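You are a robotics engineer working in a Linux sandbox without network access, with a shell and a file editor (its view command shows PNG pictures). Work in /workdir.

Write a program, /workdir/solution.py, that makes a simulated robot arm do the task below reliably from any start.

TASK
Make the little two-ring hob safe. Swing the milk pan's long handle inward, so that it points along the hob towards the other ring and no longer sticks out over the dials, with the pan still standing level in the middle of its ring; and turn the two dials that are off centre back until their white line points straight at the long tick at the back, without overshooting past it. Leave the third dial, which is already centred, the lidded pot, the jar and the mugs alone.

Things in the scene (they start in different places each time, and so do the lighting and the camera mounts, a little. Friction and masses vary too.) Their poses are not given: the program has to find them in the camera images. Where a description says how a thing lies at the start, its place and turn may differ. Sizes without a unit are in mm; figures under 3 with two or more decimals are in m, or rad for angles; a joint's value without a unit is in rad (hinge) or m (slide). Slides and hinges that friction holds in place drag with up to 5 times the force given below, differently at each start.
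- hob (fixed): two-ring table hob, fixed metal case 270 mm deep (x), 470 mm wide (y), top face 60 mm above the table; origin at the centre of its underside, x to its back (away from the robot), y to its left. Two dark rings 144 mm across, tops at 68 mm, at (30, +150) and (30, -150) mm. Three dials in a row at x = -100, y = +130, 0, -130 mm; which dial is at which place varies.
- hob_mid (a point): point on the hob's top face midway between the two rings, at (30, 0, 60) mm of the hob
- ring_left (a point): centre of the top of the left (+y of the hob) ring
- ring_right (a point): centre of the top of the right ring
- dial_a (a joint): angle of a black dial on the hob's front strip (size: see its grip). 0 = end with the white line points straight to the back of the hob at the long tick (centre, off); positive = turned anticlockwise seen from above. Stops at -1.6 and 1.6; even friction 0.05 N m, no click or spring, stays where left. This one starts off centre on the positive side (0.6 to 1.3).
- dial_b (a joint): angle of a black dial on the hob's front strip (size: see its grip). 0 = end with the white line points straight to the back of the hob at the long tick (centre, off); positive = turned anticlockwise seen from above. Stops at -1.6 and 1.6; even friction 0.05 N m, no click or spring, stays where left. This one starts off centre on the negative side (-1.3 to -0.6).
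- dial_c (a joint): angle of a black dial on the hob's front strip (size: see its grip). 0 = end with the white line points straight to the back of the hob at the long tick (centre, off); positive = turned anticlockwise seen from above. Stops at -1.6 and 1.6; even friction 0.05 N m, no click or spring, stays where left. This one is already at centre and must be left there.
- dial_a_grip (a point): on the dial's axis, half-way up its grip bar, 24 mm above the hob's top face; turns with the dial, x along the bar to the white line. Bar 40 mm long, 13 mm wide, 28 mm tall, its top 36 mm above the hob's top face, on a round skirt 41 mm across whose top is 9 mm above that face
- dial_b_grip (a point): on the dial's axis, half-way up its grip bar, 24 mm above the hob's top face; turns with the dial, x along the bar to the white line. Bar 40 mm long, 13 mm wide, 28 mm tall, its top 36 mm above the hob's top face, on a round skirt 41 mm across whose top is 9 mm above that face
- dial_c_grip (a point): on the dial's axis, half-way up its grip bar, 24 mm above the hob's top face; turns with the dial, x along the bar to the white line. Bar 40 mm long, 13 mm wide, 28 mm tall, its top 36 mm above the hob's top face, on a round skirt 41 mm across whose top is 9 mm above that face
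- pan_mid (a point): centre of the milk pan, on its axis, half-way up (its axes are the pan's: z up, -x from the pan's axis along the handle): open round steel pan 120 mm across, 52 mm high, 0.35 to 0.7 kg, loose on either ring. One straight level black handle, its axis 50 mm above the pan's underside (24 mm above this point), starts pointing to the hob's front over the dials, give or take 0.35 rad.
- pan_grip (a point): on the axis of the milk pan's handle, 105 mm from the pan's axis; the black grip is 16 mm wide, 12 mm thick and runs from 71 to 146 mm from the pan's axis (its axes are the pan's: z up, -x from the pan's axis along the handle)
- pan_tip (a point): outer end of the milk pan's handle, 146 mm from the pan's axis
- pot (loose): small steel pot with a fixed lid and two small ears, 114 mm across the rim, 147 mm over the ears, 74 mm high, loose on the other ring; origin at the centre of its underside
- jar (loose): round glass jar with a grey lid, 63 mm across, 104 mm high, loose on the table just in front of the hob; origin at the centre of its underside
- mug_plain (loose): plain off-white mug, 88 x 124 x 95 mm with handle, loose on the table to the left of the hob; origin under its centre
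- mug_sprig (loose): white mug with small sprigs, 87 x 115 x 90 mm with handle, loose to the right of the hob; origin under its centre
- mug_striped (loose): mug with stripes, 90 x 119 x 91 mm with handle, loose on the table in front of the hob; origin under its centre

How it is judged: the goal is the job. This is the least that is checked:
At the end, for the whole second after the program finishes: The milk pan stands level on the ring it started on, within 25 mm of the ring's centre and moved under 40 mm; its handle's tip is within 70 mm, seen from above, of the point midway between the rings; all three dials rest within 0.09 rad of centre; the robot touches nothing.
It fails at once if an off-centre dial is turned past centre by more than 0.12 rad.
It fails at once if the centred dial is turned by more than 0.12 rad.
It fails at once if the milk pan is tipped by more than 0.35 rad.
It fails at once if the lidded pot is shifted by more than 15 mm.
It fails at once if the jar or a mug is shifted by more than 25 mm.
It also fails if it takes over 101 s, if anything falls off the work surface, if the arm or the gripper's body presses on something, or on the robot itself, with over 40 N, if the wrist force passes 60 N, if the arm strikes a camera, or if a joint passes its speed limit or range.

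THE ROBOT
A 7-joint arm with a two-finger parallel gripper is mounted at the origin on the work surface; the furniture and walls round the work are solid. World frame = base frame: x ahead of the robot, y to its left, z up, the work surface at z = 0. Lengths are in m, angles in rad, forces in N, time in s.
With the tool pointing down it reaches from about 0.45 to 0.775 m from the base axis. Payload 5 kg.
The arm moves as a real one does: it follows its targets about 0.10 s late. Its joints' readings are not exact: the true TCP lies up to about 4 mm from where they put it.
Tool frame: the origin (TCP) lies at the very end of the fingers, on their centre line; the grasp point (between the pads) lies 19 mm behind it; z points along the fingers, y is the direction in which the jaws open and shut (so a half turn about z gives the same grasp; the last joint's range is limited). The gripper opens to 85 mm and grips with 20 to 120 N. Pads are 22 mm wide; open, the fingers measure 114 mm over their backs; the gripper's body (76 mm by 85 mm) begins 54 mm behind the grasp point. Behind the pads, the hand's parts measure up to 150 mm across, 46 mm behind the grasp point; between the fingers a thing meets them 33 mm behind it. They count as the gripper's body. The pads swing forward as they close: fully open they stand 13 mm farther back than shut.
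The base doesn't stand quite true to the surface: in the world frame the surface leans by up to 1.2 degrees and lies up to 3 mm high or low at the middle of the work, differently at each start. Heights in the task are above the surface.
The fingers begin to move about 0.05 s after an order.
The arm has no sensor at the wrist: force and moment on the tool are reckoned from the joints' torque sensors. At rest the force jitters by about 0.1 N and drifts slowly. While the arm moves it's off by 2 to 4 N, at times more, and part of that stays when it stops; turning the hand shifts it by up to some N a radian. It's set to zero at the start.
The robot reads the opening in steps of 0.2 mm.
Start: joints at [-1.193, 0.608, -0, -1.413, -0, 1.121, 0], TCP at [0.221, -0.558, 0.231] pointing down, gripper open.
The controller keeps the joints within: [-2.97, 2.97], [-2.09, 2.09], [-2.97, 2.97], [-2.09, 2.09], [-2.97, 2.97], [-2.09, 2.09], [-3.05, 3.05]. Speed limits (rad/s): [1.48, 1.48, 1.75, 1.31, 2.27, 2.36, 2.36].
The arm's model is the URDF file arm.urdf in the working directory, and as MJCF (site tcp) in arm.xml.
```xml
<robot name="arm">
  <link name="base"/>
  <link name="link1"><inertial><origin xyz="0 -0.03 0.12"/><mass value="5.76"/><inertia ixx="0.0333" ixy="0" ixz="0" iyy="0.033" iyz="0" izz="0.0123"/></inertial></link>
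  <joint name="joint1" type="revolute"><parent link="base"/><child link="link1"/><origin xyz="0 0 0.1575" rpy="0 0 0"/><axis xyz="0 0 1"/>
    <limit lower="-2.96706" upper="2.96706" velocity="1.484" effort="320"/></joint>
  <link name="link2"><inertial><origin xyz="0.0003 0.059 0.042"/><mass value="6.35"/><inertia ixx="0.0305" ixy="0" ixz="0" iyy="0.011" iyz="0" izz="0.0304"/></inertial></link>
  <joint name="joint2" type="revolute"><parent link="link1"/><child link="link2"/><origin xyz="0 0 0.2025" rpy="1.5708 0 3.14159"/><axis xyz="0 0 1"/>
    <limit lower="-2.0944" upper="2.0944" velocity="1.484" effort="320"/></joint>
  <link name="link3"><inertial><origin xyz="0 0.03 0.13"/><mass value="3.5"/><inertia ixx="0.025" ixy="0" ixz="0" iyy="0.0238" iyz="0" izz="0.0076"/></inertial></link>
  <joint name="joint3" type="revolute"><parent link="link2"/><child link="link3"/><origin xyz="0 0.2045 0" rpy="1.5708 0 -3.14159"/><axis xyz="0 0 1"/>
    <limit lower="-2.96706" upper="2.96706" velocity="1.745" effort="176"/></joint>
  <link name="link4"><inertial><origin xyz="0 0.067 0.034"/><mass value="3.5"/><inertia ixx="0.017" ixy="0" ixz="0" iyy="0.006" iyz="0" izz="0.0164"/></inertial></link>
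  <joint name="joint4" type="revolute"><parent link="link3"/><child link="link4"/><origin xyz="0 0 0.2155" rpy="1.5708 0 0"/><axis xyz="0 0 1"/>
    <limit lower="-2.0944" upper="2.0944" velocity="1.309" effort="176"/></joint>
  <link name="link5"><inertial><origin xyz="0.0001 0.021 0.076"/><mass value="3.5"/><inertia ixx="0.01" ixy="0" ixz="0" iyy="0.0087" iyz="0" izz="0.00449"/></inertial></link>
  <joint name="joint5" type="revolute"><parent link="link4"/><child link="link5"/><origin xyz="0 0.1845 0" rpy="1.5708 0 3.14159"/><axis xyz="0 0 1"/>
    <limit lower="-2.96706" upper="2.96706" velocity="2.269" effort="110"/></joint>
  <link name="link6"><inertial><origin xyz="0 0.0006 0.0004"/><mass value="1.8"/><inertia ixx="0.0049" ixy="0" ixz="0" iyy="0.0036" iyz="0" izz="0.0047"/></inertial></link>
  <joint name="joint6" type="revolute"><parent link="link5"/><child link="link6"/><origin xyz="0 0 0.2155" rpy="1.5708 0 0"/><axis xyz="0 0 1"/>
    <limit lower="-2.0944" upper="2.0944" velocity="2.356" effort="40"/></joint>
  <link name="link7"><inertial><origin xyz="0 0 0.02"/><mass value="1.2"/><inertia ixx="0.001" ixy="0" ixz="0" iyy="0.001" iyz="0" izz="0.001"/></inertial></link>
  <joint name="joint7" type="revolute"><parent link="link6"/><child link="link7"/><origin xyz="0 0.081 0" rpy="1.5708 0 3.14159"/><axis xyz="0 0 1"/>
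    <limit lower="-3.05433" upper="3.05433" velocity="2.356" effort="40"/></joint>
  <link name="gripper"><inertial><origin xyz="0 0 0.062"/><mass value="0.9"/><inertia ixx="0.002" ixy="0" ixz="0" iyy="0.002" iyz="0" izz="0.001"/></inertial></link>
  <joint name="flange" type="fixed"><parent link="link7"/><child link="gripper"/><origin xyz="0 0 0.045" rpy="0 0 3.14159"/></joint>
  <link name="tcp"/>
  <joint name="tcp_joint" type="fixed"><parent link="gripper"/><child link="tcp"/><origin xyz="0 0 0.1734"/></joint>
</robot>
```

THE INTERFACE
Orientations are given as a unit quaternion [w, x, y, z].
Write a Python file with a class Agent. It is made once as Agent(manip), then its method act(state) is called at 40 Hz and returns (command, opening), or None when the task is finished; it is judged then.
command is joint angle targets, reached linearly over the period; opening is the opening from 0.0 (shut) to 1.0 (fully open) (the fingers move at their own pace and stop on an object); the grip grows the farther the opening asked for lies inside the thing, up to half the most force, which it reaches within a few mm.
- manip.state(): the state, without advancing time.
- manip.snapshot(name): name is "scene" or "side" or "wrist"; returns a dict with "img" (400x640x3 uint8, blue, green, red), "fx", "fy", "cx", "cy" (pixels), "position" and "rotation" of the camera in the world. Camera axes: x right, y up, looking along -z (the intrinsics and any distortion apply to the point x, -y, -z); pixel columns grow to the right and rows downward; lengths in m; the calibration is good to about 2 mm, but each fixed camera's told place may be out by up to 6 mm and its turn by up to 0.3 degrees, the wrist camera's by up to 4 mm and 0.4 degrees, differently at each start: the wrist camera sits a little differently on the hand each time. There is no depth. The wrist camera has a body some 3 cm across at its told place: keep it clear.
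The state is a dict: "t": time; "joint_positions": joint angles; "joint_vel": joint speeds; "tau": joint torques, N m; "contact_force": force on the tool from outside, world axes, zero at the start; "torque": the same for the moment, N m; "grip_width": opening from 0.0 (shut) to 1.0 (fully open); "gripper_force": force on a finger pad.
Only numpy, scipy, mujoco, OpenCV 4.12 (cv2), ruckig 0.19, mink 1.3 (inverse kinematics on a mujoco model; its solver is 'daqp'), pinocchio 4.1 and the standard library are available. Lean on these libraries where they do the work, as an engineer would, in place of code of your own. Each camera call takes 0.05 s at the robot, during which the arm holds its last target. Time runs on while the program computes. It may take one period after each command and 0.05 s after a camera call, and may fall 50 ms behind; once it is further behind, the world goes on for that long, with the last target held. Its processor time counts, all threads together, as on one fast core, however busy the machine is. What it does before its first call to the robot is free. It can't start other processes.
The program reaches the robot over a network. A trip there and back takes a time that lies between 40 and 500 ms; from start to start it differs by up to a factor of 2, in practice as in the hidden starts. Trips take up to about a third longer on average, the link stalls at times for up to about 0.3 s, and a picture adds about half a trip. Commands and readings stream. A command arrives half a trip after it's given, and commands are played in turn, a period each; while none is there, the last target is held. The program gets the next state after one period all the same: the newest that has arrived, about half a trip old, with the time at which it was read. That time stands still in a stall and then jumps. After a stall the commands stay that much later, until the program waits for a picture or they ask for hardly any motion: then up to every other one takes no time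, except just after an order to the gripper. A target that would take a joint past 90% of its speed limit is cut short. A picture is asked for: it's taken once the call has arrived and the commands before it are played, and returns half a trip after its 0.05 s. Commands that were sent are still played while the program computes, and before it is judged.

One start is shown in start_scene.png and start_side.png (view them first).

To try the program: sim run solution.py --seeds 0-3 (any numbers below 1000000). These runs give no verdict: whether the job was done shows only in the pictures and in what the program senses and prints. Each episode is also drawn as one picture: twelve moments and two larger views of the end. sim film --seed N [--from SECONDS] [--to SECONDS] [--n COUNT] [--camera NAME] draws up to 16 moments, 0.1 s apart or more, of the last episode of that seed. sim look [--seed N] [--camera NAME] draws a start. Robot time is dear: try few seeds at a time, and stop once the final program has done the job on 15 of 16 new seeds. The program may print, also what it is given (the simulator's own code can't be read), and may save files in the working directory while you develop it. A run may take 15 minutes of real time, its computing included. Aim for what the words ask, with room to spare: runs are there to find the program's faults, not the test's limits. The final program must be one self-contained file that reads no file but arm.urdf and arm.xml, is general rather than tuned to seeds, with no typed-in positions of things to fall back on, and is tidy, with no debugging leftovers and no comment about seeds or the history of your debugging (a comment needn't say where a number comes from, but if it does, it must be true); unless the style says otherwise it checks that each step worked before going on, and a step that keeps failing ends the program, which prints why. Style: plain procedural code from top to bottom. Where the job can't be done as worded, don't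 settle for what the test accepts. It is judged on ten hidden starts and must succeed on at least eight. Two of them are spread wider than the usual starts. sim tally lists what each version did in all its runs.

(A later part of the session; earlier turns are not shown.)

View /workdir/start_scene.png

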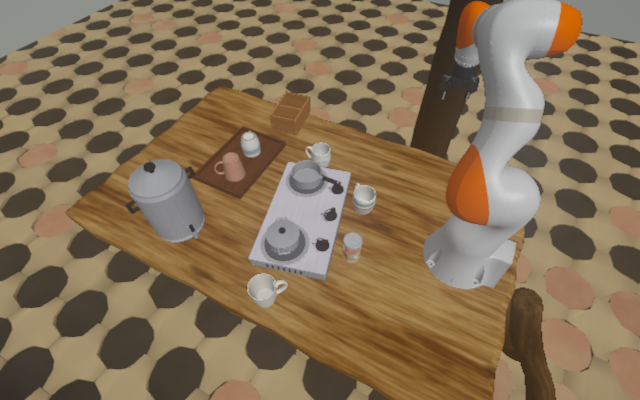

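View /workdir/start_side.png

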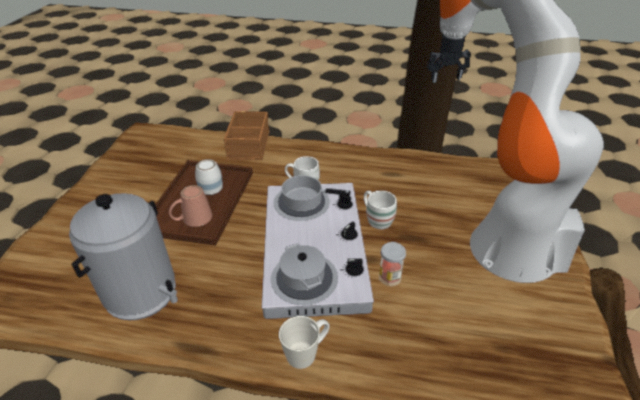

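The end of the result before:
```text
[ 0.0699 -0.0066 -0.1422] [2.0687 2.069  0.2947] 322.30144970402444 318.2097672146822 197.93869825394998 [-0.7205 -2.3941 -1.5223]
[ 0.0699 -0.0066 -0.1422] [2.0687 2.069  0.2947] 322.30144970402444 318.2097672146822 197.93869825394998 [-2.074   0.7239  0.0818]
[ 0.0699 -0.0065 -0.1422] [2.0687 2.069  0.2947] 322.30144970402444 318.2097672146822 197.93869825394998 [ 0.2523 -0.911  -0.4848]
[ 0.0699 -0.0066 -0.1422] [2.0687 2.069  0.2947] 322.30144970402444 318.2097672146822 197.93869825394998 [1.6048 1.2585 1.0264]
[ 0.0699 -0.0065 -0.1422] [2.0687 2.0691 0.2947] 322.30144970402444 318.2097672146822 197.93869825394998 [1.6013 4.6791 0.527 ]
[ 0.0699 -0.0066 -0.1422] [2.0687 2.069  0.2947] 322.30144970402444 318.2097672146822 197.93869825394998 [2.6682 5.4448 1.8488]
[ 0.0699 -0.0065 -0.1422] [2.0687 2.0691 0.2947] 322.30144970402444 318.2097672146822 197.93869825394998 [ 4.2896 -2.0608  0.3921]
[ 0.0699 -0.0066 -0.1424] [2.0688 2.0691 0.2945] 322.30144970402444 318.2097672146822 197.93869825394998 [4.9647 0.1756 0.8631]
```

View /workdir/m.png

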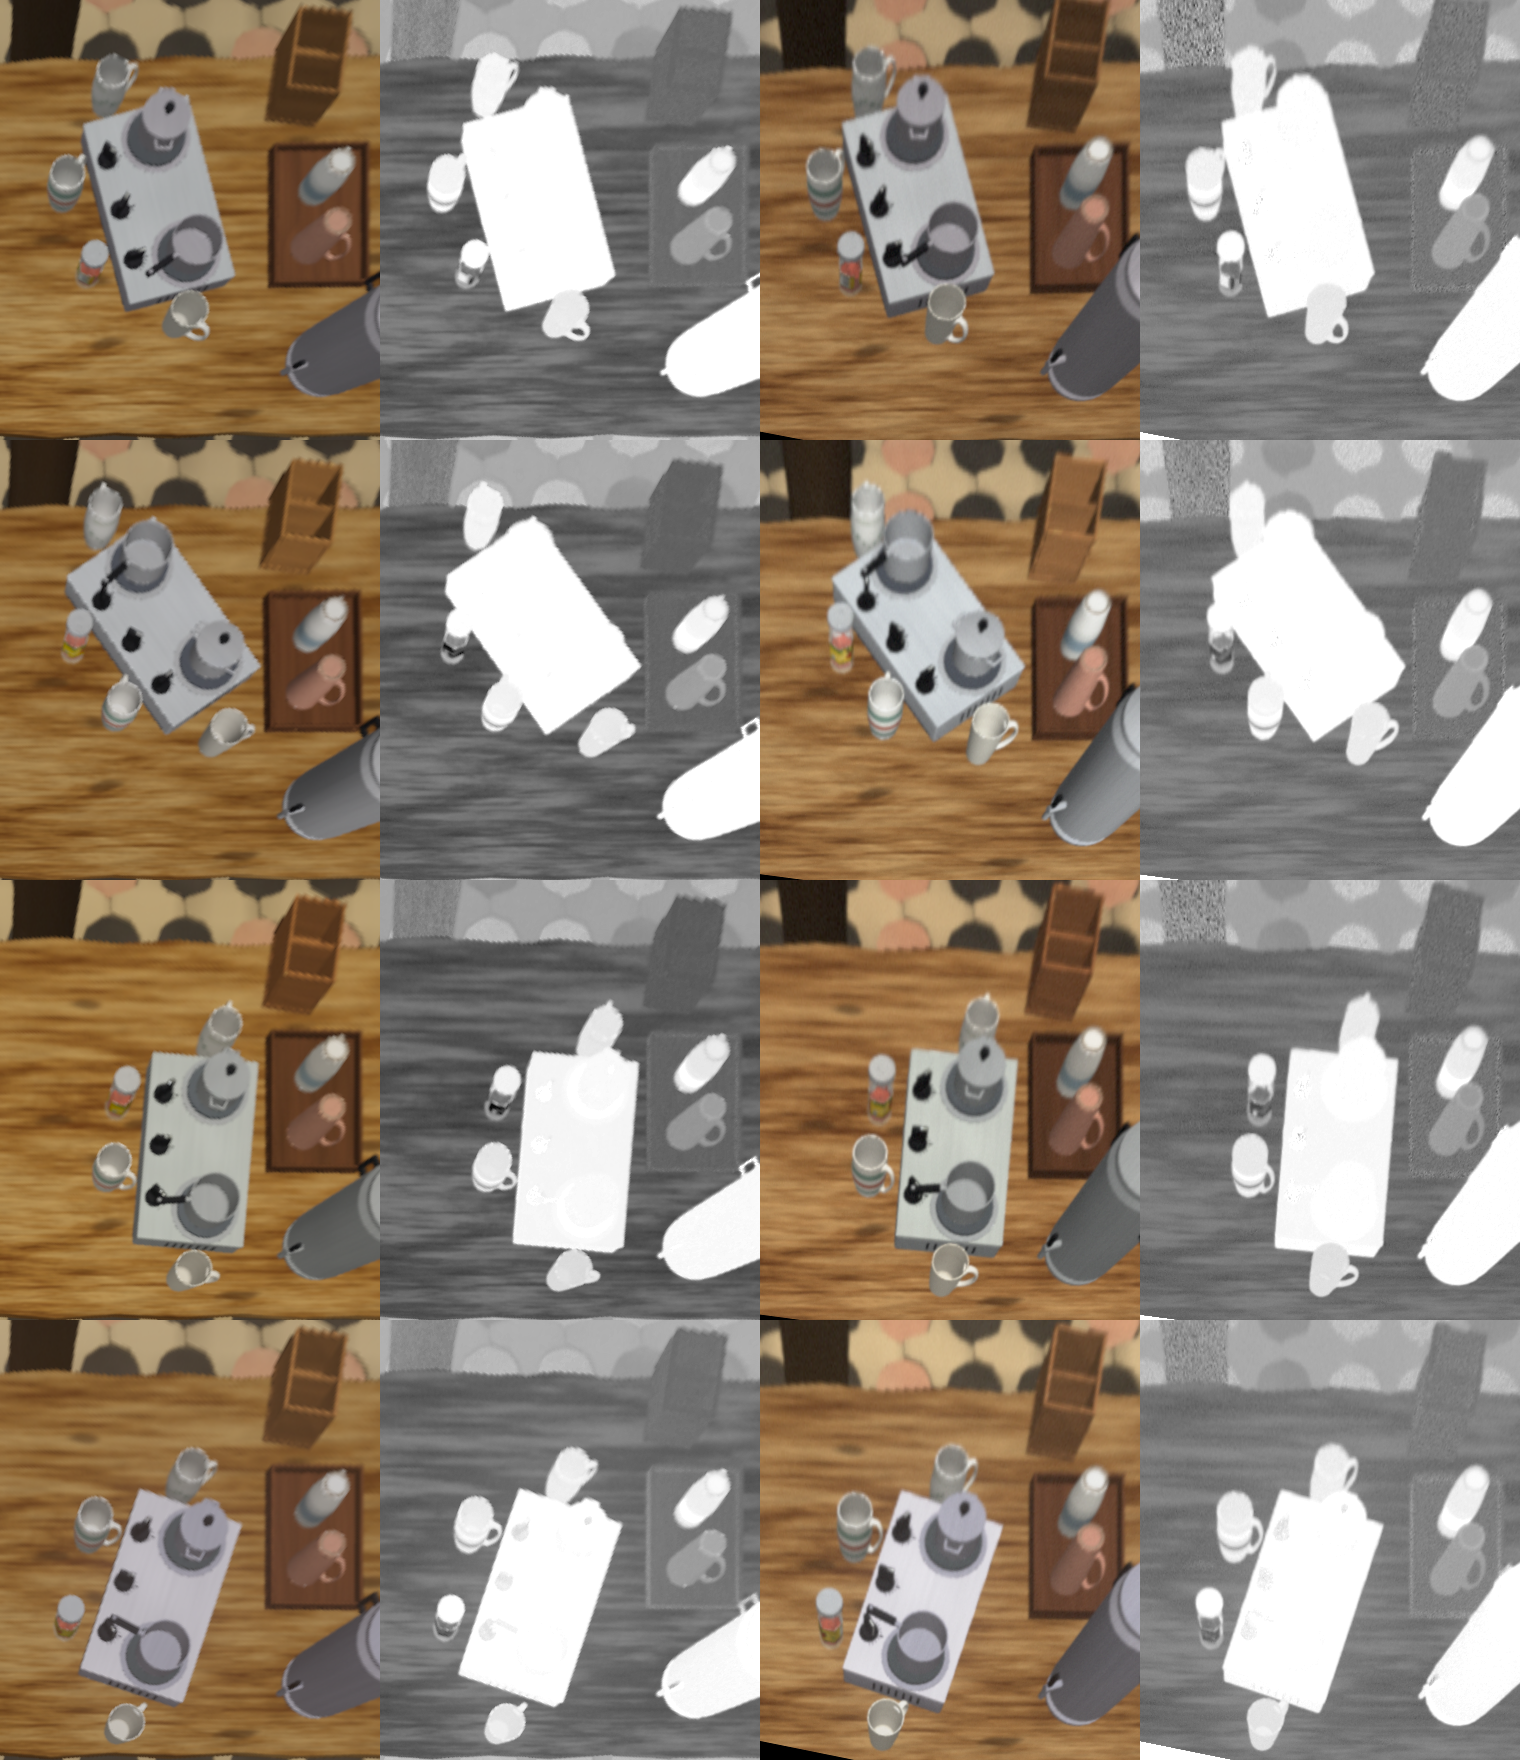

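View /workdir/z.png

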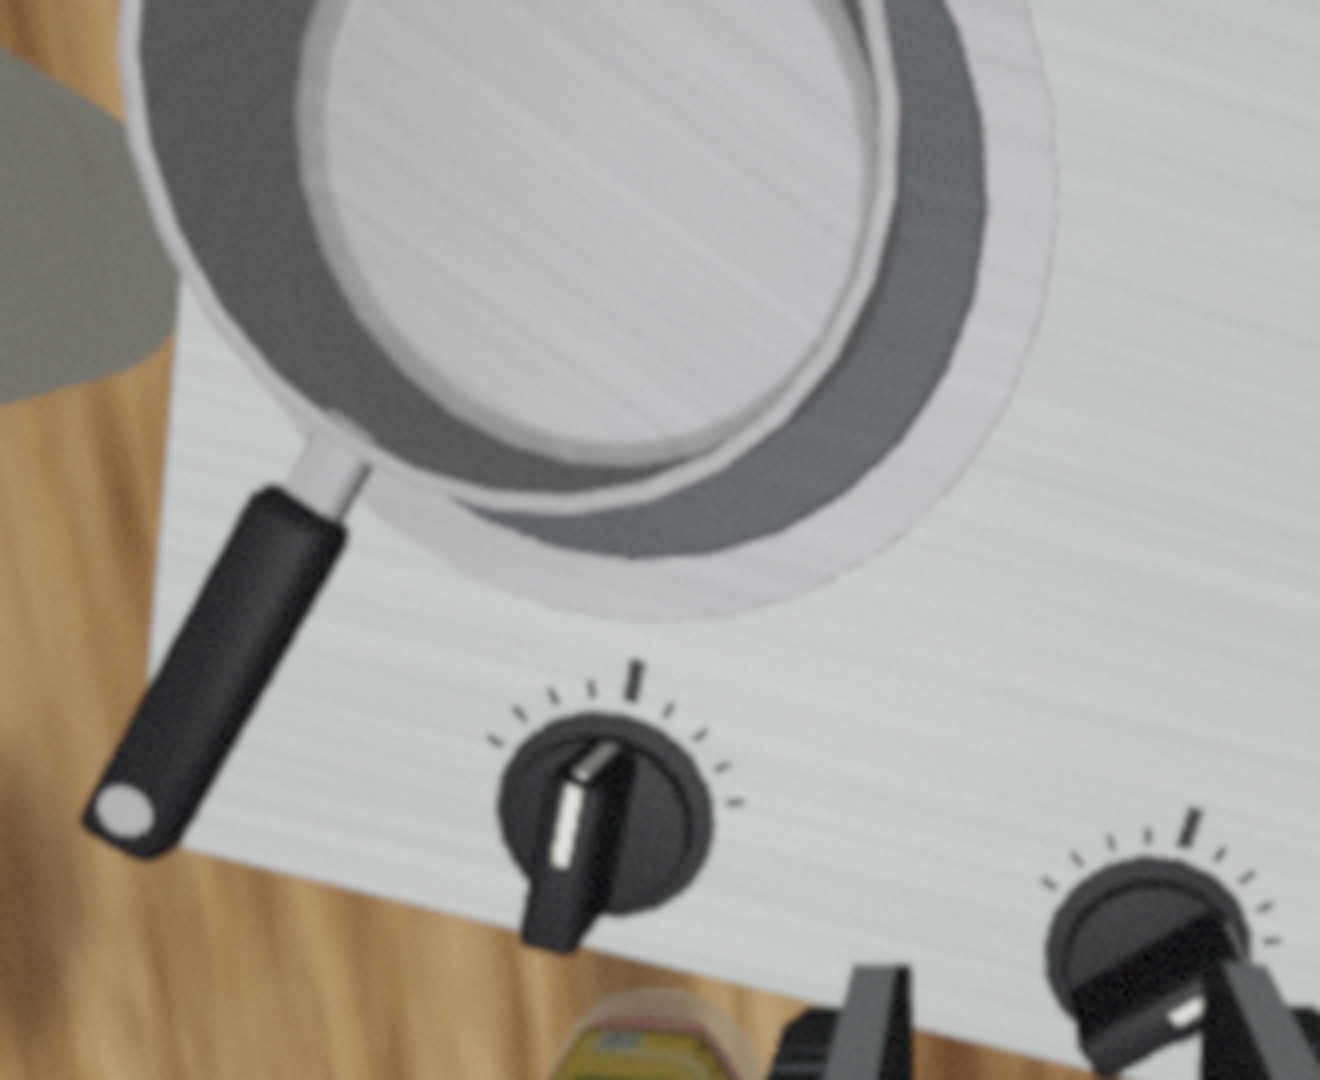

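```bash
cd /workdir; cat > solution.py <<'E'
"""Make the two-ring hob safe: swing the pan's handle inward, then centre the dials.

A fixed camera finds the hob roughly. Wrist pictures taken at several turns of the hand then give
the hob's pose together with the camera's true mount. The pan is gripped by its handle and slid
round its own axis; each off-centre dial is gripped by its bar and turned back. Each step is
checked afterwards with the wrist camera.

Poses are 4x4 matrices. Steps that move the robot are generators of (joints, opening) commands.
"""
from pathlib import Path
from types import SimpleNamespace

import cv2
import mink
import mujoco
import numpy as np
import ruckig
from scipy.interpolate import CubicSpline
from scipy.ndimage import gaussian_filter1d
from scipy.optimize import least_squares
from scipy.spatial.transform import Rotation

cv2.setNumThreads(1)

# The hob, in its own frame.
HOB_HALF_X, HOB_HALF_Y, HOB_TOP = 0.135, 0.235, 0.060
HOB_MID = np.array([0.030, 0.0])
RINGS = np.array([[0.030, 0.150], [0.030, -0.150]])
RING_RADIUS, RING_TOP = 0.072, 0.068
DIALS = {"left": (-0.100, 0.130), "middle": (-0.100, 0.0), "right": (-0.100, -0.130)}
BEZEL_RADIUS, BEZEL_TOP = 0.0245, 0.061
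BAR_WIDTH, BAR_TOP = 0.013, 0.096
LINE_FROM, LINE_TO, LINE_WIDTH = 0.002, 0.019, 0.0035

# The pan, with heights as it stands on a ring.
RIM_OUTER, RIM_INNER, RIM_TOP = 0.060, 0.057, 0.120
HANDLE_FROM, HANDLE_TO, HANDLE_WIDTH, HANDLE_HEIGHT = 0.071, 0.146, 0.016, 0.118

# The robot.
PERIOD = 0.025
FULL_OPENING = 0.085
JOINT_SPEED = 0.7 * np.array([1.48, 1.48, 1.75, 1.31, 2.27, 2.36, 2.36])
JOINT_ACCELERATION = np.array([2.0, 2.0, 2.0, 2.0, 3.0, 3.0, 4.0])
FINGER_ROW = 238  # the fingers hide the wrist picture below this row

# Fingertip heights above the hob's underside, and the grips.
SURVEY_HEIGHT, PAN_VIEW_HEIGHT, DIAL_VIEW_HEIGHT = 0.39, 0.23, 0.165
HANDLE_GRIP_HEIGHT, DIAL_GRIP_HEIGHT = 0.106, 0.078
HANDLE_GRIP_RADIUS = 0.105
APPROACH_OPENING = 0.5

# What counts as done, and when to give up.
PAN_CENTRE_TOLERANCE, PAN_TIP_TOLERANCE = 0.010, 0.025
DIAL_TOLERANCE = 0.04
DIAL_OFF_CENTRE = 0.25  # a dial found nearer to centre than this is the one to leave alone
DIAL_STOP_SHORT = 0.01
FORCE_LIMIT = 35.0
ATTEMPTS = 3


class StepFailed(Exception):
    """A step could not be completed; the message says why."""


# ---------------------------------------------------------------- geometry

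def pose(position=(0, 0, 0), rotvec=(0, 0, 0)):
    matrix = np.eye(4)
    matrix[:3, :3] = Rotation.from_rotvec(rotvec).as_matrix()
    matrix[:3, 3] = position
    return matrix


def flat_pose(x, y, yaw, z=0.0):
    return pose((x, y, z), (0, 0, yaw))


def tool_down(x, y, yaw, z):
    """Pose of the TCP pointing down, its jaws closing across the direction `yaw`."""
    return flat_pose(x, y, yaw, z) @ pose(rotvec=(np.pi, 0, 0))


def transform(frame, points):
    return points @ frame[:3, :3].T + frame[:3, 3]


def grid(half_x, half_y, cell):
    nx, ny = round(half_x / cell), round(half_y / cell)
    return np.meshgrid(np.arange(-nx, nx + 1) * cell, np.arange(-ny, ny + 1) * cell)


# An outline has one row per point: its position, then the direction from dark to bright.

def circle_outline(centre, radius, z, bright_outside, count):
    angles = np.linspace(0, 2 * np.pi, count, endpoint=False)
    outward = np.column_stack([np.cos(angles), np.sin(angles), np.zeros(count)])
    return np.hstack([[*centre, z] + radius * outward, outward if bright_outside else -outward])


def box_outline(x_from, x_to, half_y, z, bright_outside, spacing):
    corners = np.array([[x_from, -half_y, z], [x_to, -half_y, z], [x_to, half_y, z], [x_from, half_y, z]])
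    sides = []
    for start, end in zip(corners, np.roll(corners, -1, axis=0)):
        length = np.linalg.norm(end - start)
        points = np.linspace(start, end, max(3, round(length / spacing)))[1:-1]
        outward = np.tile(np.cross(end - start, [0, 0, 1]) / length, (len(points), 1))
        sides.append(np.hstack([points, outward if bright_outside else -outward]))
    return np.vstack(sides)


# ---------------------------------------------------------------- vision

def project(view, points, mount):
    """Pixels of world points; `mount` is the camera's true pose relative to its told pose."""
    local = transform(np.linalg.inv(view.pose @ mount), points)
    return view.centre + view.focal * [-1, 1] * local[..., :2] / local[..., 2:]


def sample(image, pixels):
    return cv2.remap(image, pixels.astype(np.float32), None, cv2.INTER_LINEAR,
                     borderMode=cv2.BORDER_REPLICATE)


def match_template(view, image, mount, frame, template, cell, reach, yaws):
    """Best (score, [x, y, yaw]) of a template in the xy plane of `frame`, within `reach` of its origin."""
    half_y, half_x = np.array(template.shape) // 2 * cell
    margin = round(reach / cell)
    x, y = grid(half_x + margin * cell, half_y + margin * cell, cell)
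    plane = np.dstack([x, y, np.zeros_like(x)])
    best = (-1.0, np.zeros(3))
    for yaw in yaws:
        turn = flat_pose(0, 0, yaw)
        top_view = sample(image, project(view, transform(frame @ turn, plane), mount))
        scores = cv2.matchTemplate(top_view, template.astype(np.float32), cv2.TM_CCOEFF_NORMED)
        _, score, _, corner = cv2.minMaxLoc(scores)
        if score > best[0]:
            best = (score, np.append(turn[:2, :2] @ (np.array(corner) - margin) * cell, yaw))
    return best


def find_edges(view, image, mount, frame, outline, reach):
    """Strongest dark-to-bright step within `reach` pixels of each outline point that has one.

    Returns those outline points, the pixels of their steps and the directions searched.
    """
    pixels = project(view, transform(frame, outline[:, :3]), mount)
    across = project(view, transform(frame, outline[:, :3] + 1e-3 * outline[:, 3:]), mount) - pixels
    across /= np.linalg.norm(across, axis=1, keepdims=True)
    step = 0.1
    offsets = np.arange(-reach, reach + step / 2, step)
    profiles = sample(image, pixels[:, None] + offsets[:, None] * across[:, None])
    slopes = gaussian_filter1d(profiles, 0.6 / step, axis=1, order=1, mode="nearest") / step
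    shift = offsets[slopes.argmax(axis=1)]
    in_sight = np.all((pixels > reach) & (pixels < [image.shape[1] - reach, FINGER_ROW]), axis=1)
    found = in_sight & (slopes.max(axis=1) > 6) & (np.abs(shift) < reach - 1)
    return outline[found, :3], (pixels + shift[:, None] * across)[found], across[found]


def fit_outline(views, channel, outline, model, guess, spread, reaches):
    """Refine `guess` until the outline lies on the pictures' edges.

    `model` turns the parameters into (outline's frame, camera mount), and `spread` is how far each
    may be from the guess. Returns the parameters and the share of the outline that lies on an edge.
    """
    def misfit(parameters):
        frame, mount = model(parameters)
        return np.concatenate([
            np.sum((project(view, transform(frame, points), mount) - pixels) * across, axis=1)
            for view, (points, pixels, across) in zip(views, edges)])

    fitted = guess
    for reach in reaches:
        frame, mount = model(fitted)
        edges = [find_edges(view, getattr(view, channel), mount, frame, outline, reach) for view in views]
        fitted = least_squares(lambda p: np.append(misfit(p), (p - guess) / spread), fitted,
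                               x_scale=spread, loss="cauchy", f_scale=reach / 5, max_nfev=12).x
    return fitted, np.sum(np.abs(misfit(fitted)) < 1) / (len(outline) * len(views))


def spot_hob(view, centre, reach, yaws):
    """Rough (score, [x, y, yaw]) of the hob: a bright box with grey rings and black dials."""
    cell = 0.006
    x, y = grid(HOB_HALF_X + 0.03, HOB_HALF_Y + 0.03, cell)
    template = np.where((np.abs(x) < HOB_HALF_X) & (np.abs(y) < HOB_HALF_Y), 1.0, 0.2)
    for ring in RINGS:
        template[np.hypot(x - ring[0], y - ring[1]) < RING_RADIUS] = 0.65
    for dial in DIALS.values():
        template[np.hypot(x - dial[0], y - dial[1]) < BEZEL_RADIUS] = 0.0
    score, place = match_template(view, view.blue, np.eye(4), flat_pose(*centre, 0, HOB_TOP),
                                  template, cell, reach, yaws)
    return score, place + [*centre, 0]


def fit_hob(views, rough):
    """The hob's pose and the wrist camera's mount, and the share of the hob's outline that fits."""
    outline = np.vstack(
        [box_outline(-HOB_HALF_X, HOB_HALF_X, HOB_HALF_Y, HOB_TOP, False, 0.006)]
        + [circle_outline(dial, BEZEL_RADIUS, BEZEL_TOP, True, 24) for dial in DIALS.values()])

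    def model(p):
        return rough @ pose(p[0:3], p[3:6]), pose(p[6:9], p[9:12])

    spread = np.array([0.05, 0.05, 0.005, 0.015, 0.015, 0.2] + [0.003] * 3 + [0.005] * 3)
    fitted, share = fit_outline(views, "blue", outline, model, np.zeros(12), spread, (14, 7, 3, 3))
    return *model(fitted), share


def spot_pan(view, scene, ring, yaws):
    """Rough (score, [x, y, yaw]) of a pan on `ring`, from its black handle."""
    cell = 0.0015
    x, y = grid(HANDLE_TO + 0.006, HANDLE_WIDTH, cell)
    template = np.where((-x > HANDLE_FROM) & (-x < HANDLE_TO) & (np.abs(y) < HANDLE_WIDTH / 2), 0.0, 1.0)
    near_handle = -x > HANDLE_FROM - 0.006
    template[~near_handle] = template[near_handle].mean()
    score, place = match_template(view, view.red, scene.mount, scene.hob @ flat_pose(*ring, 0, HANDLE_HEIGHT),
                                  template, cell, 0.025, yaws)
    return score, place + [*ring, 0]


def fit_pan(views, scene, rough):
    """The pan's [x, y, yaw] on the hob, and the share of its outline that fits."""
    outline = np.vstack([
        box_outline(-HANDLE_TO, -HANDLE_FROM, HANDLE_WIDTH / 2, HANDLE_HEIGHT, True, 0.002),
        circle_outline((0, 0), RIM_OUTER, RIM_TOP, False, 40),
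        circle_outline((0, 0), RIM_INNER, RIM_TOP, True, 40)])
    return fit_outline(views, "red", outline, lambda p: (scene.hob @ flat_pose(*p), scene.mount),
                       rough, np.array([0.02, 0.02, 0.2]), (8, 4, 3))


def fit_dial_centre(views, scene, name):
    """The dial's [x, y] on the hob, and the share of its dark bezel's outline that fits."""
    outline = circle_outline((0, 0), BEZEL_RADIUS, BEZEL_TOP, True, 60)
    return fit_outline(views, "blue", outline, lambda p: (scene.hob @ flat_pose(*p, 0), scene.mount),
                       np.array(DIALS[name]), np.array([0.02, 0.02]), (8, 3, 3))


def fit_dial_angle(views, scene, centre):
    """The angle of the white line on the dial at `centre`, and the share of its outline that fits."""
    cell = 0.0007
    x, y = grid(LINE_TO, 0.005, cell)
    template = (x > LINE_FROM) & (np.abs(y) < LINE_WIDTH / 2)
    _, rough = match_template(views[0], views[0].red, scene.mount, scene.hob @ flat_pose(*centre, 0, BAR_TOP),
                              template, cell, 0.002, np.arange(-1.65, 1.66, 0.05))
    outline = box_outline(LINE_FROM, LINE_TO, LINE_WIDTH / 2, BAR_TOP, False, 0.0007)
    fitted, share = fit_outline(views, "red", outline, lambda p: (scene.hob @ flat_pose(*p), scene.mount),
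                                rough + [*centre, 0], np.array([0.005, 0.005, 0.5]), (3, 3))
    return fitted[2], share
E
cat > t1.py <<'E'
import pickle,glob,time
from solution import *
np.set_printoptions(precision=4,suppress=True,linewidth=170)
def mk(c):
    P=pose(c['position'],Rotation.from_quat(c['rotation'],scalar_first=True).as_rotvec())
    b,g,r=cv2.split(c['img'].astype(np.float32))
    return SimpleNamespace(pose=P,focal=np.array([c['fx'],c['fy']]),centre=np.array([c['cx'],c['cy']]),blue=b,red=r,img=c['img'])
def v6(T): return np.r_[T[:3,3],Rotation.from_matrix(T[:3,:3]).as_rotvec()]
if __name__=='__main__':
  for f in sorted(glob.glob('data/p1*')):
    V=[mk(c) for c in pickle.load(open(f,'rb'))]
    t=time.process_time()
    for v in V[:2]:
        s,p=spot_hob(v,(0.6,0),0.3,np.arange(-1.3,1.31,.1)); print(s,p,time.process_time()-t)
    s,p=spot_hob(V[2],p[:2],.05,p[2]+np.arange(-.16,.17,.02)); print(s,p,time.process_time()-t)
    for vs in (V[2:3],V[2:]):
        h,m,sh=fit_hob(vs,flat_pose(*p)); print(v6(h),v6(m),sh,time.process_time()-t)
    sc=SimpleNamespace(hob=h,mount=m)
    for r in RINGS:
        s,p=spot_pan(V[2],sc,r,np.arange(-.7,.71,.04)); print(' pan',s,p,fit_pan(V[2:3],sc,p),time.process_time()-t)
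    for n in DIALS:
        for v in V[2:]:
            c,s=fit_dial_centre([v],sc,n); print(' ',n,c,s,fit_dial_angle([v],sc,c))
    print(time.process_time()-t,'\n')
E
python t1.py
```

```text
0.7583829164505005 [ 0.5461 -0.0524 -0.3   ] 0.041838123000000005
0.6980902552604675 [ 0.5443 -0.0581 -0.3   ] 0.082233644
0.7429057359695435 [ 0.5443 -0.0581 -0.26  ] 0.0968868650000001
[ 0.5447 -0.055  -0.0013  0.0127 -0.0201 -0.27  ] [ 0.     -0.      0.0004 -0.0005 -0.0004 -0.    ] 0.44193548387096776 0.12814366900000018
[ 0.546  -0.0603 -0.0008 -0.0009 -0.0237 -0.2681] [-0.      0.0009  0.0004 -0.0004 -0.0115  0.0014] 0.33548387096774196 0.17821563800000018
 pan 0.7058079242706299 [ 0.0329  0.1537 -0.34  ] (array([ 0.0317,  0.1523, -0.353 ]), np.float64(0.8353658536585366)) 0.23219486000000011
 pan 0.2753760516643524 [ 0.03   -0.1296 -0.3   ] (array([ 0.0374, -0.1331, -0.3199]), np.float64(0.024390243902439025)) 0.29028974500000015
  left [-0.1004  0.1299] 0.5333333333333333 (np.float64(-0.03240462761870208), np.float64(0.78))
  left [-0.1004  0.1304] 0.9 (np.float64(-7.522765047176101e-05), np.float64(1.0))
  middle [-0.1  0. ] 0.0 (np.float64(-0.7499999999999991), np.float64(0.0))
  middle [-0.1002 -0.0003] 0.5 (np.float64(-0.7999999999999992), np.float64(0.0))
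  right [-0.1  -0.13] 0.0 (np.float64(1.6000000000000028), np.float64(0.0))
  right [-0.1  -0.13] 0.0 (np.float64(1.0500000000000025), np.float64(0.0))
0.45183223000000017 

0.7760228514671326 [ 0.5573 -0.0943 -0.6   ] 0.04088054200000002
0.7039939165115356 [ 0.5706 -0.0962 -0.6   ] 0.081230323
0.7169548273086548 [ 0.5615 -0.1192 -0.62  ] 0.09606312400000006
[ 0.5593 -0.1184 -0.0031  0.0138 -0.004  -0.6269] [ 0.     -0.      0.0006 -0.0002 -0.0006 -0.    ] 0.5774193548387097 0.12930018900000007
[ 0.5614 -0.1198 -0.0005  0.0114 -0.0004 -0.6122] [-0.      0.0008  0.0026 -0.0014 -0.0044  0.0146] 0.44516129032258067 0.18877987399999996
 pan 0.25130683183670044 [0.0075 0.1246 0.06  ] (array([0.0062, 0.1301, 0.1179]), np.float64(0.20121951219512196)) 0.2448519360000001
 pan 0.1929420828819275 [ 0.0304 -0.1425 -0.06  ] (array([ 0.0297, -0.1457, -0.1707]), np.float64(0.15853658536585366)) 0.29952421900000004
  left [-0.0999  0.13  ] 1.0 (np.float64(0.002858984018625732), np.float64(1.0))
  left [-0.1003  0.1304] 0.9166666666666666 (np.float64(0.0007525504330115416), np.float64(1.0))
  middle [-0.1003 -0.0007] 0.48333333333333334 (np.float64(1.2281527790017168), np.float64(0.52))
  middle [-0.1002 -0.0004] 0.9166666666666666 (np.float64(1.1800017734801402), np.float64(1.0))
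  right [-0.1  -0.13] 0.0 (np.float64(-1.5499999999999998), np.float64(0.0))
  right [-0.1  -0.13] 0.0 (np.float64(-0.9999999999999993), np.float64(0.0))
0.460643782 

0.8255619406700134 [0.6418 0.1248 0.1   ] 0.04113469099999989
0.7911277413368225 [0.6429 0.1129 0.1   ] 0.08216021299999987
0.7857230305671692 [0.6429 0.1129 0.06  ] 0.0969658739999999
[ 0.6443  0.1155 -0.0015  0.0014  0.0154  0.0691] [ 0.     -0.      0.0005  0.0005 -0.     -0.    ] 0.864516129032258 0.12801605800000004
[ 0.6456  0.1125 -0.0018 -0.0037  0.016   0.07  ] [-0.      0.0015  0.001   0.0003 -0.0061  0.0001] 0.6725806451612903 0.17286391199999995
 pan 0.6930800676345825 [ 0.0268  0.1489 -0.14  ] (array([ 0.0263,  0.1473, -0.1468]), np.float64(0.5914634146341463)) 0.22725948399999973
 pan 0.23997485637664795 [ 0.0059 -0.126  -0.06  ] (array([ 0.0027, -0.1299, -0.0881]), np.float64(0.11585365853658537)) 0.28565290899999995
  left [-0.1001  0.1309] 0.9 (np.float64(0.7740387836485174), np.float64(0.94))
  left [-0.1004  0.1302] 0.7333333333333333 (np.float64(0.8372623879041358), np.float64(0.48))
  middle [-0.1001  0.0004] 1.0 (np.float64(0.014875644407926186), np.float64(1.0))
  middle [-0.1003  0.0002] 0.8666666666666667 (np.float64(-0.004109878144242896), np.float64(1.0))
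  right [-0.1001 -0.1302] 1.0 (np.float64(-0.7084202924775806), np.float64(1.0))
  right [-0.1002 -0.1304] 1.0 (np.float64(-0.7076974005670672), np.float64(1.0))
0.4606415939999997 

0.8311857581138611 [0.5517 0.1358 0.3   ] 0.03930789999999984
0.7732236981391907 [0.5574 0.1376 0.3   ] 0.07895263099999994
0.7930197715759277 [0.5574 0.1376 0.3   ] 0.09383236200000011
[ 0.5589  0.1378 -0.0005  0.0007  0.0038  0.3036] [ 0.     -0.      0.0002  0.0004  0.      0.    ] 0.5258064516129032 0.12306991499999986
[ 0.5572  0.1363  0.0003 -0.0004  0.0087  0.3047] [-0.     -0.      0.0012 -0.0028 -0.0031  0.0004] 0.4096774193548387 0.16670105800000012
 pan 0.4746951758861542 [0.0366 0.1464 0.14  ] (array([ 0.0357,  0.1458, -0.0082]), np.float64(0.25)) 0.22486026300000006
 pan 0.241583913564682 [ 0.0361 -0.1782  0.7   ] (array([ 0.0418, -0.1791,  0.68  ]), np.float64(0.12804878048780488)) 0.2854240699999999
  left [-0.1   0.13] 0.0 (np.float64(1.2500000000000027), np.float64(0.0))
  left [-0.1   0.13] 0.0 (np.float64(0.800000000000002), np.float64(0.0))
  middle [-0.1001  0.0005] 0.2833333333333333 (np.float64(-0.14999999999999858), np.float64(0.0))
  middle [-0.1002  0.0002] 0.6833333333333333 (np.float64(-0.005820108546305272), np.float64(1.0))
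  right [-0.1    -0.1298] 0.8833333333333333 (np.float64(-0.9811121349038119), np.float64(1.0))
  right [-0.1003 -0.1303] 0.9166666666666666 (np.float64(-0.9756210331032358), np.float64(1.0))
0.4493403250000001
```

```bash
cd /workdir; cat >> solution.py <<'E'


# ---------------------------------------------------------------- robot

def connect(manip):
    model = mujoco.MjModel.from_xml_path("arm.xml")
    state = manip.state()
    return SimpleNamespace(manip=manip, arm=mink.Configuration(model), state=state,
                           joints=np.array(state["joint_positions"]), opening=1.0)


def photograph(robot, camera):
    shot = robot.manip.snapshot(camera)
    blue, _, red = cv2.split(shot["img"].astype(np.float32))
    rotvec = Rotation.from_quat(shot["rotation"], scalar_first=True).as_rotvec()
    return SimpleNamespace(blue=blue, red=red, pose=pose(shot["position"], rotvec),
                           focal=np.array([shot["fx"], shot["fy"]]), centre=np.array([shot["cx"], shot["cy"]]))


def solve_ik(robot, target, start):
    """Joints that put the TCP at `target`, with the elbow kept upright."""
    arm = robot.arm
    reach = mink.FrameTask("tcp", "site", position_cost=1.0, orientation_cost=0.5, lm_damping=0.1)
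    reach.set_target(mink.SE3.from_matrix(target))
    elbow = mink.PostureTask(arm.model, cost=[0, 0, 0.1, 0, 0, 0, 0])
    elbow.set_target(np.zeros(7))
    limits = [mink.ConfigurationLimit(arm.model, min_distance_from_limits=0.02)]
    guess = start.copy()
    guess[0] = np.arctan2(target[1, 3], target[0, 3])
    guess[6] = np.clip(guess[0] - np.arctan2(target[1, 0], target[0, 0]), -3.0, 3.0)
    arm.update(guess)
    for _ in range(60):
        if np.linalg.norm(reach.compute_error(arm)) < 2e-5:
            return arm.q.copy()
        arm.integrate_inplace(mink.solve_ik(arm, [reach, elbow], 1.0, "daqp", limits=limits), 1.0)
    raise StepFailed(f"the arm cannot reach {target[:3, 3].round(3)}")


def time_profile(start, end, speed, acceleration):
    """Positions, one per period, of a jerk-limited move from rest to rest."""
    request = ruckig.InputParameter(len(start))
    request.current_position, request.target_position = list(start), list(end)
    request.max_velocity, request.max_acceleration = list(speed), list(acceleration)
    request.max_jerk = [10 * a for a in acceleration]
    request.synchronization = ruckig.Synchronization.Phase
    trajectory = ruckig.Trajectory(len(start))
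    ruckig.Ruckig(len(start)).calculate(request, trajectory)
    steps = int(trajectory.duration / PERIOD) + 1
    return np.array([trajectory.at_time(t)[0] for t in np.linspace(0, trajectory.duration, steps + 1)[1:]])


def hold(robot, seconds):
    for _ in range(round(seconds / PERIOD)):
        yield robot.joints, robot.opening


def travel(robot, target):
    """Quick move through free space."""
    goal = solve_ik(robot, target, robot.joints)
    for robot.joints in time_profile(robot.joints, goal, JOINT_SPEED, JOINT_ACCELERATION):
        yield robot.joints, robot.opening


def follow(robot, path, seconds, force_limit=FORCE_LIMIT):
    """Move the TCP from path(0) to path(1). Returns False if the force on the tool stopped it."""
    knots = np.linspace(0, 1, 7)
    joints = [robot.joints]
    for s in knots[1:]:
        joints.append(solve_ik(robot, path(s), joints[-1]))
    spline = CubicSpline(knots, joints)
    for s in time_profile([0.0], [1.0], [1 / seconds], [4 / seconds])[:, 0]:
        if np.linalg.norm(robot.state["contact_force"]) > force_limit:
            return False
        robot.joints = spline(s)
        yield robot.joints, robot.opening
    return True


def move_to_height(robot, scene, height, speed, force_limit=FORCE_LIMIT):
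    """Move square to the hob's face. Returns False if the force on the tool stopped it."""
    robot.arm.update(robot.joints)
    start = np.linalg.inv(scene.hob) @ robot.arm.get_transform_frame_to_world("tcp", "site").as_matrix()
    rise = height - start[2, 3]
    return (yield from follow(robot, lambda s: scene.hob @ pose((0, 0, s * rise)) @ start,
                              max(abs(rise) / speed, 0.2), force_limit))


def move_fingers(robot, opening, seconds):
    for robot.opening in np.linspace(robot.opening, opening, round(seconds / PERIOD)):
        yield robot.joints, robot.opening


def wait_until(robot, condition, seconds=2.0):
    """Hold still until the readings have met `condition` for a moment. Returns whether they did."""
    met = 0
    for command in hold(robot, seconds):
        met = met + 1 if condition(robot.state) else 0
        if met >= 5:
            return True
        yield command
    return False


def grip(robot, width):
    """Close gently on a thing `width` wide. Returns whether it is held."""
    yield from move_fingers(robot, (width + 0.006) / FULL_OPENING, 0.3)
    yield from move_fingers(robot, (width - 0.005) / FULL_OPENING, 0.5)
    return (yield from wait_until(robot, lambda state: state["gripper_force"] > 8
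                                  and abs(state["grip_width"] * FULL_OPENING - width) < 0.003))


def let_go(robot, scene, height):
    """Open the fingers and rise clear to `height`."""
    yield from move_fingers(robot, APPROACH_OPENING, 0.5)
    if not (yield from wait_until(robot, lambda state: state["grip_width"] > 0.7 * APPROACH_OPENING)):
        raise StepFailed("the fingers do not open")
    yield from move_to_height(robot, scene, height, 0.15, force_limit=np.inf)


def look_from(robot, target):
    yield from travel(robot, target)
    yield from hold(robot, 0.3)
    return photograph(robot, "wrist")


def look_from_both_sides(robot, scene, place, height, last_side=1):
    """Two pictures half a turn of the hand apart, in which errors of the camera's mount cancel."""
    views = []
    for side in (-last_side, last_side):
        views.append((yield from look_from(robot, scene.hob @ tool_down(*place, side * np.pi / 2, height))))
    return views


# ---------------------------------------------------------------- the job

def survey(robot):
    """Find the hob, the wrist camera's mount, the ring the pan is on and the pan's place."""
    for camera in ("scene", "side"):
        score, place = spot_hob(photograph(robot, camera), (0.6, 0.0), 0.35, np.arange(-1.3, 1.31, 0.1))
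        if score > 0.5:
            break
    else:
        raise StepFailed("neither fixed camera shows the hob")

    overview = yield from look_from(robot, flat_pose(*place) @ tool_down(-0.04, 0, 0, SURVEY_HEIGHT))
    _, place = spot_hob(overview, place[:2], 0.05, place[2] + np.arange(-0.16, 0.17, 0.02))
    hob, mount, share = fit_hob([overview], flat_pose(*place))
    if share < 0.4:
        raise StepFailed(f"only {share:.0%} of the hob's outline shows from above")
    scene = SimpleNamespace(hob=hob, mount=mount)

    sightings = [(*spot_pan(overview, scene, ring, np.arange(-0.8, 0.81, 0.04)), ring) for ring in RINGS]
    _, pan, scene.ring = max(sightings, key=lambda sighting: sighting[0])
    views = yield from look_from_both_sides(robot, scene, scene.ring - [0.06, 0], PAN_VIEW_HEIGHT)
    scene.hob, scene.mount, share = fit_hob([overview] + views, scene.hob)
    scene.pan, share = fit_pan(views, scene, pan)
    return scene


class Agent:
    def __init__(self, manip):
        self.robot = connect(manip)
        self.commands = make_hob_safe(self.robot)

    def act(self, state):
        self.robot.state = state
        return next(self.commands, None)
E
cat > devtail.py <<'E'

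# ---- dev logging
import pickle, time
np.set_printoptions(precision=4,suppress=True,linewidth=170)
_LOG=dict(views=[],states=[])
_ID=f'{time.time()%1e5:.3f}'
def v6(T): return np.r_[T[:3,3],Rotation.from_matrix(T[:3,:3]).as_rotvec()]
class _M:
    def __init__(s,m): s.m=m
    def state(s): return s.m.state()
    def snapshot(s,n):
        c=s.m.snapshot(n); c=dict(c); c['state']=s.m.state(); _LOG['views'].append(c); return c
def _wrap(n):
    f=globals()[n]
    def g(*a,**k):
        r=f(*a,**k)
        print('   .',n,[v6(x) if getattr(x,'shape',0)==(4,4) else np.round(x,4).tolist() for x in r]); return r
    globals()[n]=g
for _n in ['spot_hob','fit_hob','spot_pan','fit_pan','fit_dial_centre','fit_dial_angle']: _wrap(_n)
_A=Agent
class Agent(_A):
    def __init__(s,m): super().__init__(_M(m))
    def act(s,st):
        r=super().act(st)
        _LOG['states'].append((st,r))
        if r is None:
            pickle.dump(_LOG,open(f'data/r_{_ID}.pkl','wb')); print('log',_ID)
        return r
E
cat > looktail.py <<'E'
def make_hob_safe(robot):
    scene=yield from survey(robot)
    robot.opening=APPROACH_OPENING
    side=-1
    for n,p in DIALS.items():
        V=yield from look_from_both_sides(robot,scene,p,DIAL_VIEW_HEIGHT,side)
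        V.append((yield from look_from(robot,scene.hob@tool_down(*p,0,DIAL_VIEW_HEIGHT))))
        for vs in ([V[0]],[V[1]],[V[2]],V[:2]):
            c,_=fit_dial_centre(vs,scene,n); fit_dial_angle(vs,scene,c)
E
cat solution.py devtail.py looktail.py > dev_look.py; sim run dev_look.py --seeds 2-4
```

```text
seed 2: ran (30.87 s, 0.71 s of it while the program computed)
  peaks (forces smoothed over 0.04 s; joint_speed as a share of its limit): {'wrist_N': 3.48, 'joint_speed': 0.69}
  printed:
       . spot_hob [0.776, [0.5573, -0.0943, -0.6]]
       . spot_hob [0.8488, [0.5566, -0.116, -0.62]]
       . fit_hob [array([ 0.5592, -0.1171, -0.0026,  0.0103, -0.003 , -0.6261]), array([ 0.    , -0.0002,  0.0006, -0.    , -0.0005, -0.0001]), 0.9387]
       . spot_pan [0.2337, [0.0178, 0.1259, 0.12]]
       . spot_pan [0.5145, [0.0304, -0.147, -0.12]]
       . fit_hob [array([ 0.5653, -0.1176, -0.0041,  0.0161, -0.0072, -0.615 ]), array([-0.0028,  0.0034,  0.0002,  0.0031, -0.0023,  0.0112]), 0.5226]
       . fit_pan [[0.0302, -0.1455, -0.1108], 0.5793]
       . fit_dial_centre [[-0.102, 0.1301], 0.9]
       . fit_dial_angle [-0.0163, 1.0]
       . fit_dial_centre [[-0.1014, 0.1311], 0.8833]
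       . fit_dial_angle [-0.0023, 1.0]
       . fit_dial_centre [[-0.1022, 0.1309], 0.9]
       . fit_dial_angle [0.0168, 1.0]
       . fit_dial_centre [[-0.1017, 0.1305], 0.85]
       . fit_dial_angle [-0.0312, 0.71]
       . fit_dial_centre [[-0.1011, -0.0005], 0.9]
       . fit_dial_angle [1.1811, 1.0]
       . fit_dial_centre [[-0.1006, 0.0007], 0.9]
       . fit_dial_angle [1.1775, 0.9]
       . fit_dial_centre [[-0.1014, 0.0004], 0.9]
       . fit_dial_angle [1.1759, 1.0]
       . fit_dial_centre [[-0.1009, -0.0001], 0.825]
       . fit_dial_angle [1.1809, 0.91]
       . fit_dial_centre [[-0.1004, -0.1312], 0.7667]
       . fit_dial_angle [-1.0815, 0.18]
       . fit_dial_centre [[-0.0999, -0.13], 0.7]
       . fit_dial_angle [-0.9436, 0.96]
       . fit_dial_centre [[-0.1008, -0.1303], 0.6333]
       . fit_dial_angle [-0.8296, 0.3]
       . fit_dial_centre [[-0.1003, -0.1309], 0.625]
       . fit_dial_angle [-1.1888, 0.08]
    log 88757.568
seed 3: ran (30.67 s, 0.68 s of it while the program computed)
  peaks (forces smoothed over 0.04 s; joint_speed as a share of its limit): {'wrist_N': 2.61, 'joint_speed': 0.7}
  printed:
       . spot_hob [0.7584, [0.5461, -0.0524, -0.3]]
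       . spot_hob [0.8423, [0.5461, -0.0524, -0.26]]
       . fit_hob [array([ 0.5455, -0.0555, -0.0011,  0.0104, -0.022 , -0.271 ]), array([-0.    , -0.0001,  0.0003, -0.0004, -0.0005, -0.0001]), 0.9161]
       . spot_pan [0.6721, [0.0333, 0.1552, -0.32]]
       . spot_pan [0.2535, [0.0241, -0.1785, 0.4]]
       . fit_hob [array([ 0.5479, -0.0549, -0.0016,  0.0066, -0.0214, -0.2547]), array([-0.0025,  0.0007,  0.0005,  0.0018, -0.0066,  0.0148]), 0.5376]
       . fit_pan [[0.0317, 0.1522, -0.3479], 0.6037]
       . fit_dial_centre [[-0.1003, 0.1298], 0.8833]
       . fit_dial_angle [0.0075, 1.0]
       . fit_dial_centre [[-0.1003, 0.1305], 0.8667]
       . fit_dial_angle [0.0017, 1.0]
       . fit_dial_centre [[-0.1006, 0.1301], 0.9]
       . fit_dial_angle [0.0055, 1.0]
       . fit_dial_centre [[-0.1003, 0.1301], 0.85]
       . fit_dial_angle [0.0088, 0.76]
       . fit_dial_centre [[-0.1006, -0.0009], 0.9]
       . fit_dial_angle [-0.7253, 1.0]
       . fit_dial_centre [[-0.1006, -0.0003], 0.9]
       . fit_dial_angle [-0.7267, 1.0]
       . fit_dial_centre [[-0.1009, -0.0006], 0.8833]
       . fit_dial_angle [-0.7316, 1.0]
       . fit_dial_centre [[-0.1006, -0.0006], 0.8917]
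       . fit_dial_angle [-0.7232, 0.99]
       . fit_dial_centre [[-0.1011, -0.1316], 0.9]
       . fit_dial_angle [1.0765, 1.0]
       . fit_dial_centre [[-0.1012, -0.1311], 0.9]
       . fit_dial_angle [1.0758, 1.0]
       . fit_dial_centre [[-0.1013, -0.1313], 0.8833]
       . fit_dial_angle [1.0772, 1.0]
       . fit_dial_centre [[-0.1012, -0.1314], 0.9]
       . fit_dial_angle [1.0723, 1.0]
    log 88757.568
seed 4: ran (31.99 s, 0.62 s of it while the program computed)
  peaks (forces smoothed over 0.04 s; joint_speed as a share of its limit): {'wrist_N': 5.55, 'joint_speed': 0.7}
  printed:
       . spot_hob [0.8312, [0.5517, 0.1358, 0.3]]
       . spot_hob [0.886, [0.5574, 0.1376, 0.3]]
       . fit_hob [array([ 0.5572,  0.1377, -0.0008, -0.0005,  0.0084,  0.304 ]), array([ 0.    , -0.0001,  0.0003,  0.0005, -0.0001, -0.    ]), 0.9452]
       . spot_pan [0.4807, [0.0349, 0.1478, 0.16]]
       . spot_pan [0.2598, [0.05, -0.1669, 0.64]]
       . fit_hob [array([ 0.5576,  0.1396, -0.0012, -0.0034,  0.0094,  0.3157]), array([-0.0013,  0.0005,  0.0003,  0.0012, -0.0025,  0.0113]), 0.5333]
       . fit_pan [[0.0348, 0.1459, 0.1449], 0.5976]
       . fit_dial_centre [[-0.1, 0.1298], 0.7167]
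       . fit_dial_angle [0.7352, 1.0]
       . fit_dial_centre [[-0.1006, 0.1301], 0.7]
       . fit_dial_angle [1.4953, 0.2]
       . fit_dial_centre [[-0.1006, 0.1297], 0.7333]
       . fit_dial_angle [0.6684, 0.78]
       . fit_dial_centre [[-0.1003, 0.13], 0.7167]
       . fit_dial_angle [0.734, 0.51]
       . fit_dial_centre [[-0.1004, -0.0009], 0.9]
       . fit_dial_angle [0.0079, 1.0]
       . fit_dial_centre [[-0.1009, -0.0005], 0.9]
       . fit_dial_angle [0.0033, 1.0]
       . fit_dial_centre [[-0.1009, -0.0009], 0.9]
       . fit_dial_angle [0.0161, 1.0]
       . fit_dial_centre [[-0.1007, -0.0007], 0.8917]
       . fit_dial_angle [0.0047, 1.0]
       . fit_dial_centre [[-0.1011, -0.1314], 0.9167]
       . fit_dial_angle [-0.9776, 1.0]
       . fit_dial_centre [[-0.1015, -0.1312], 0.9]
       . fit_dial_angle [-0.9794, 1.0]
       . fit_dial_centre [[-0.1014, -0.1316], 0.9]
       . fit_dial_angle [-0.9766, 1.0]
       . fit_dial_centre [[-0.1013, -0.1313], 0.9167]
       . fit_dial_angle [-0.9781, 1.0]
    log 88757.568
seed 2 drawn, picture: /workdir/pics/film_8_2.png
seed 3 drawn, picture: /workdir/pics/film_8_3.png
seed 4 drawn, picture: /workdir/pics/film_8_4.png
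3 run
```

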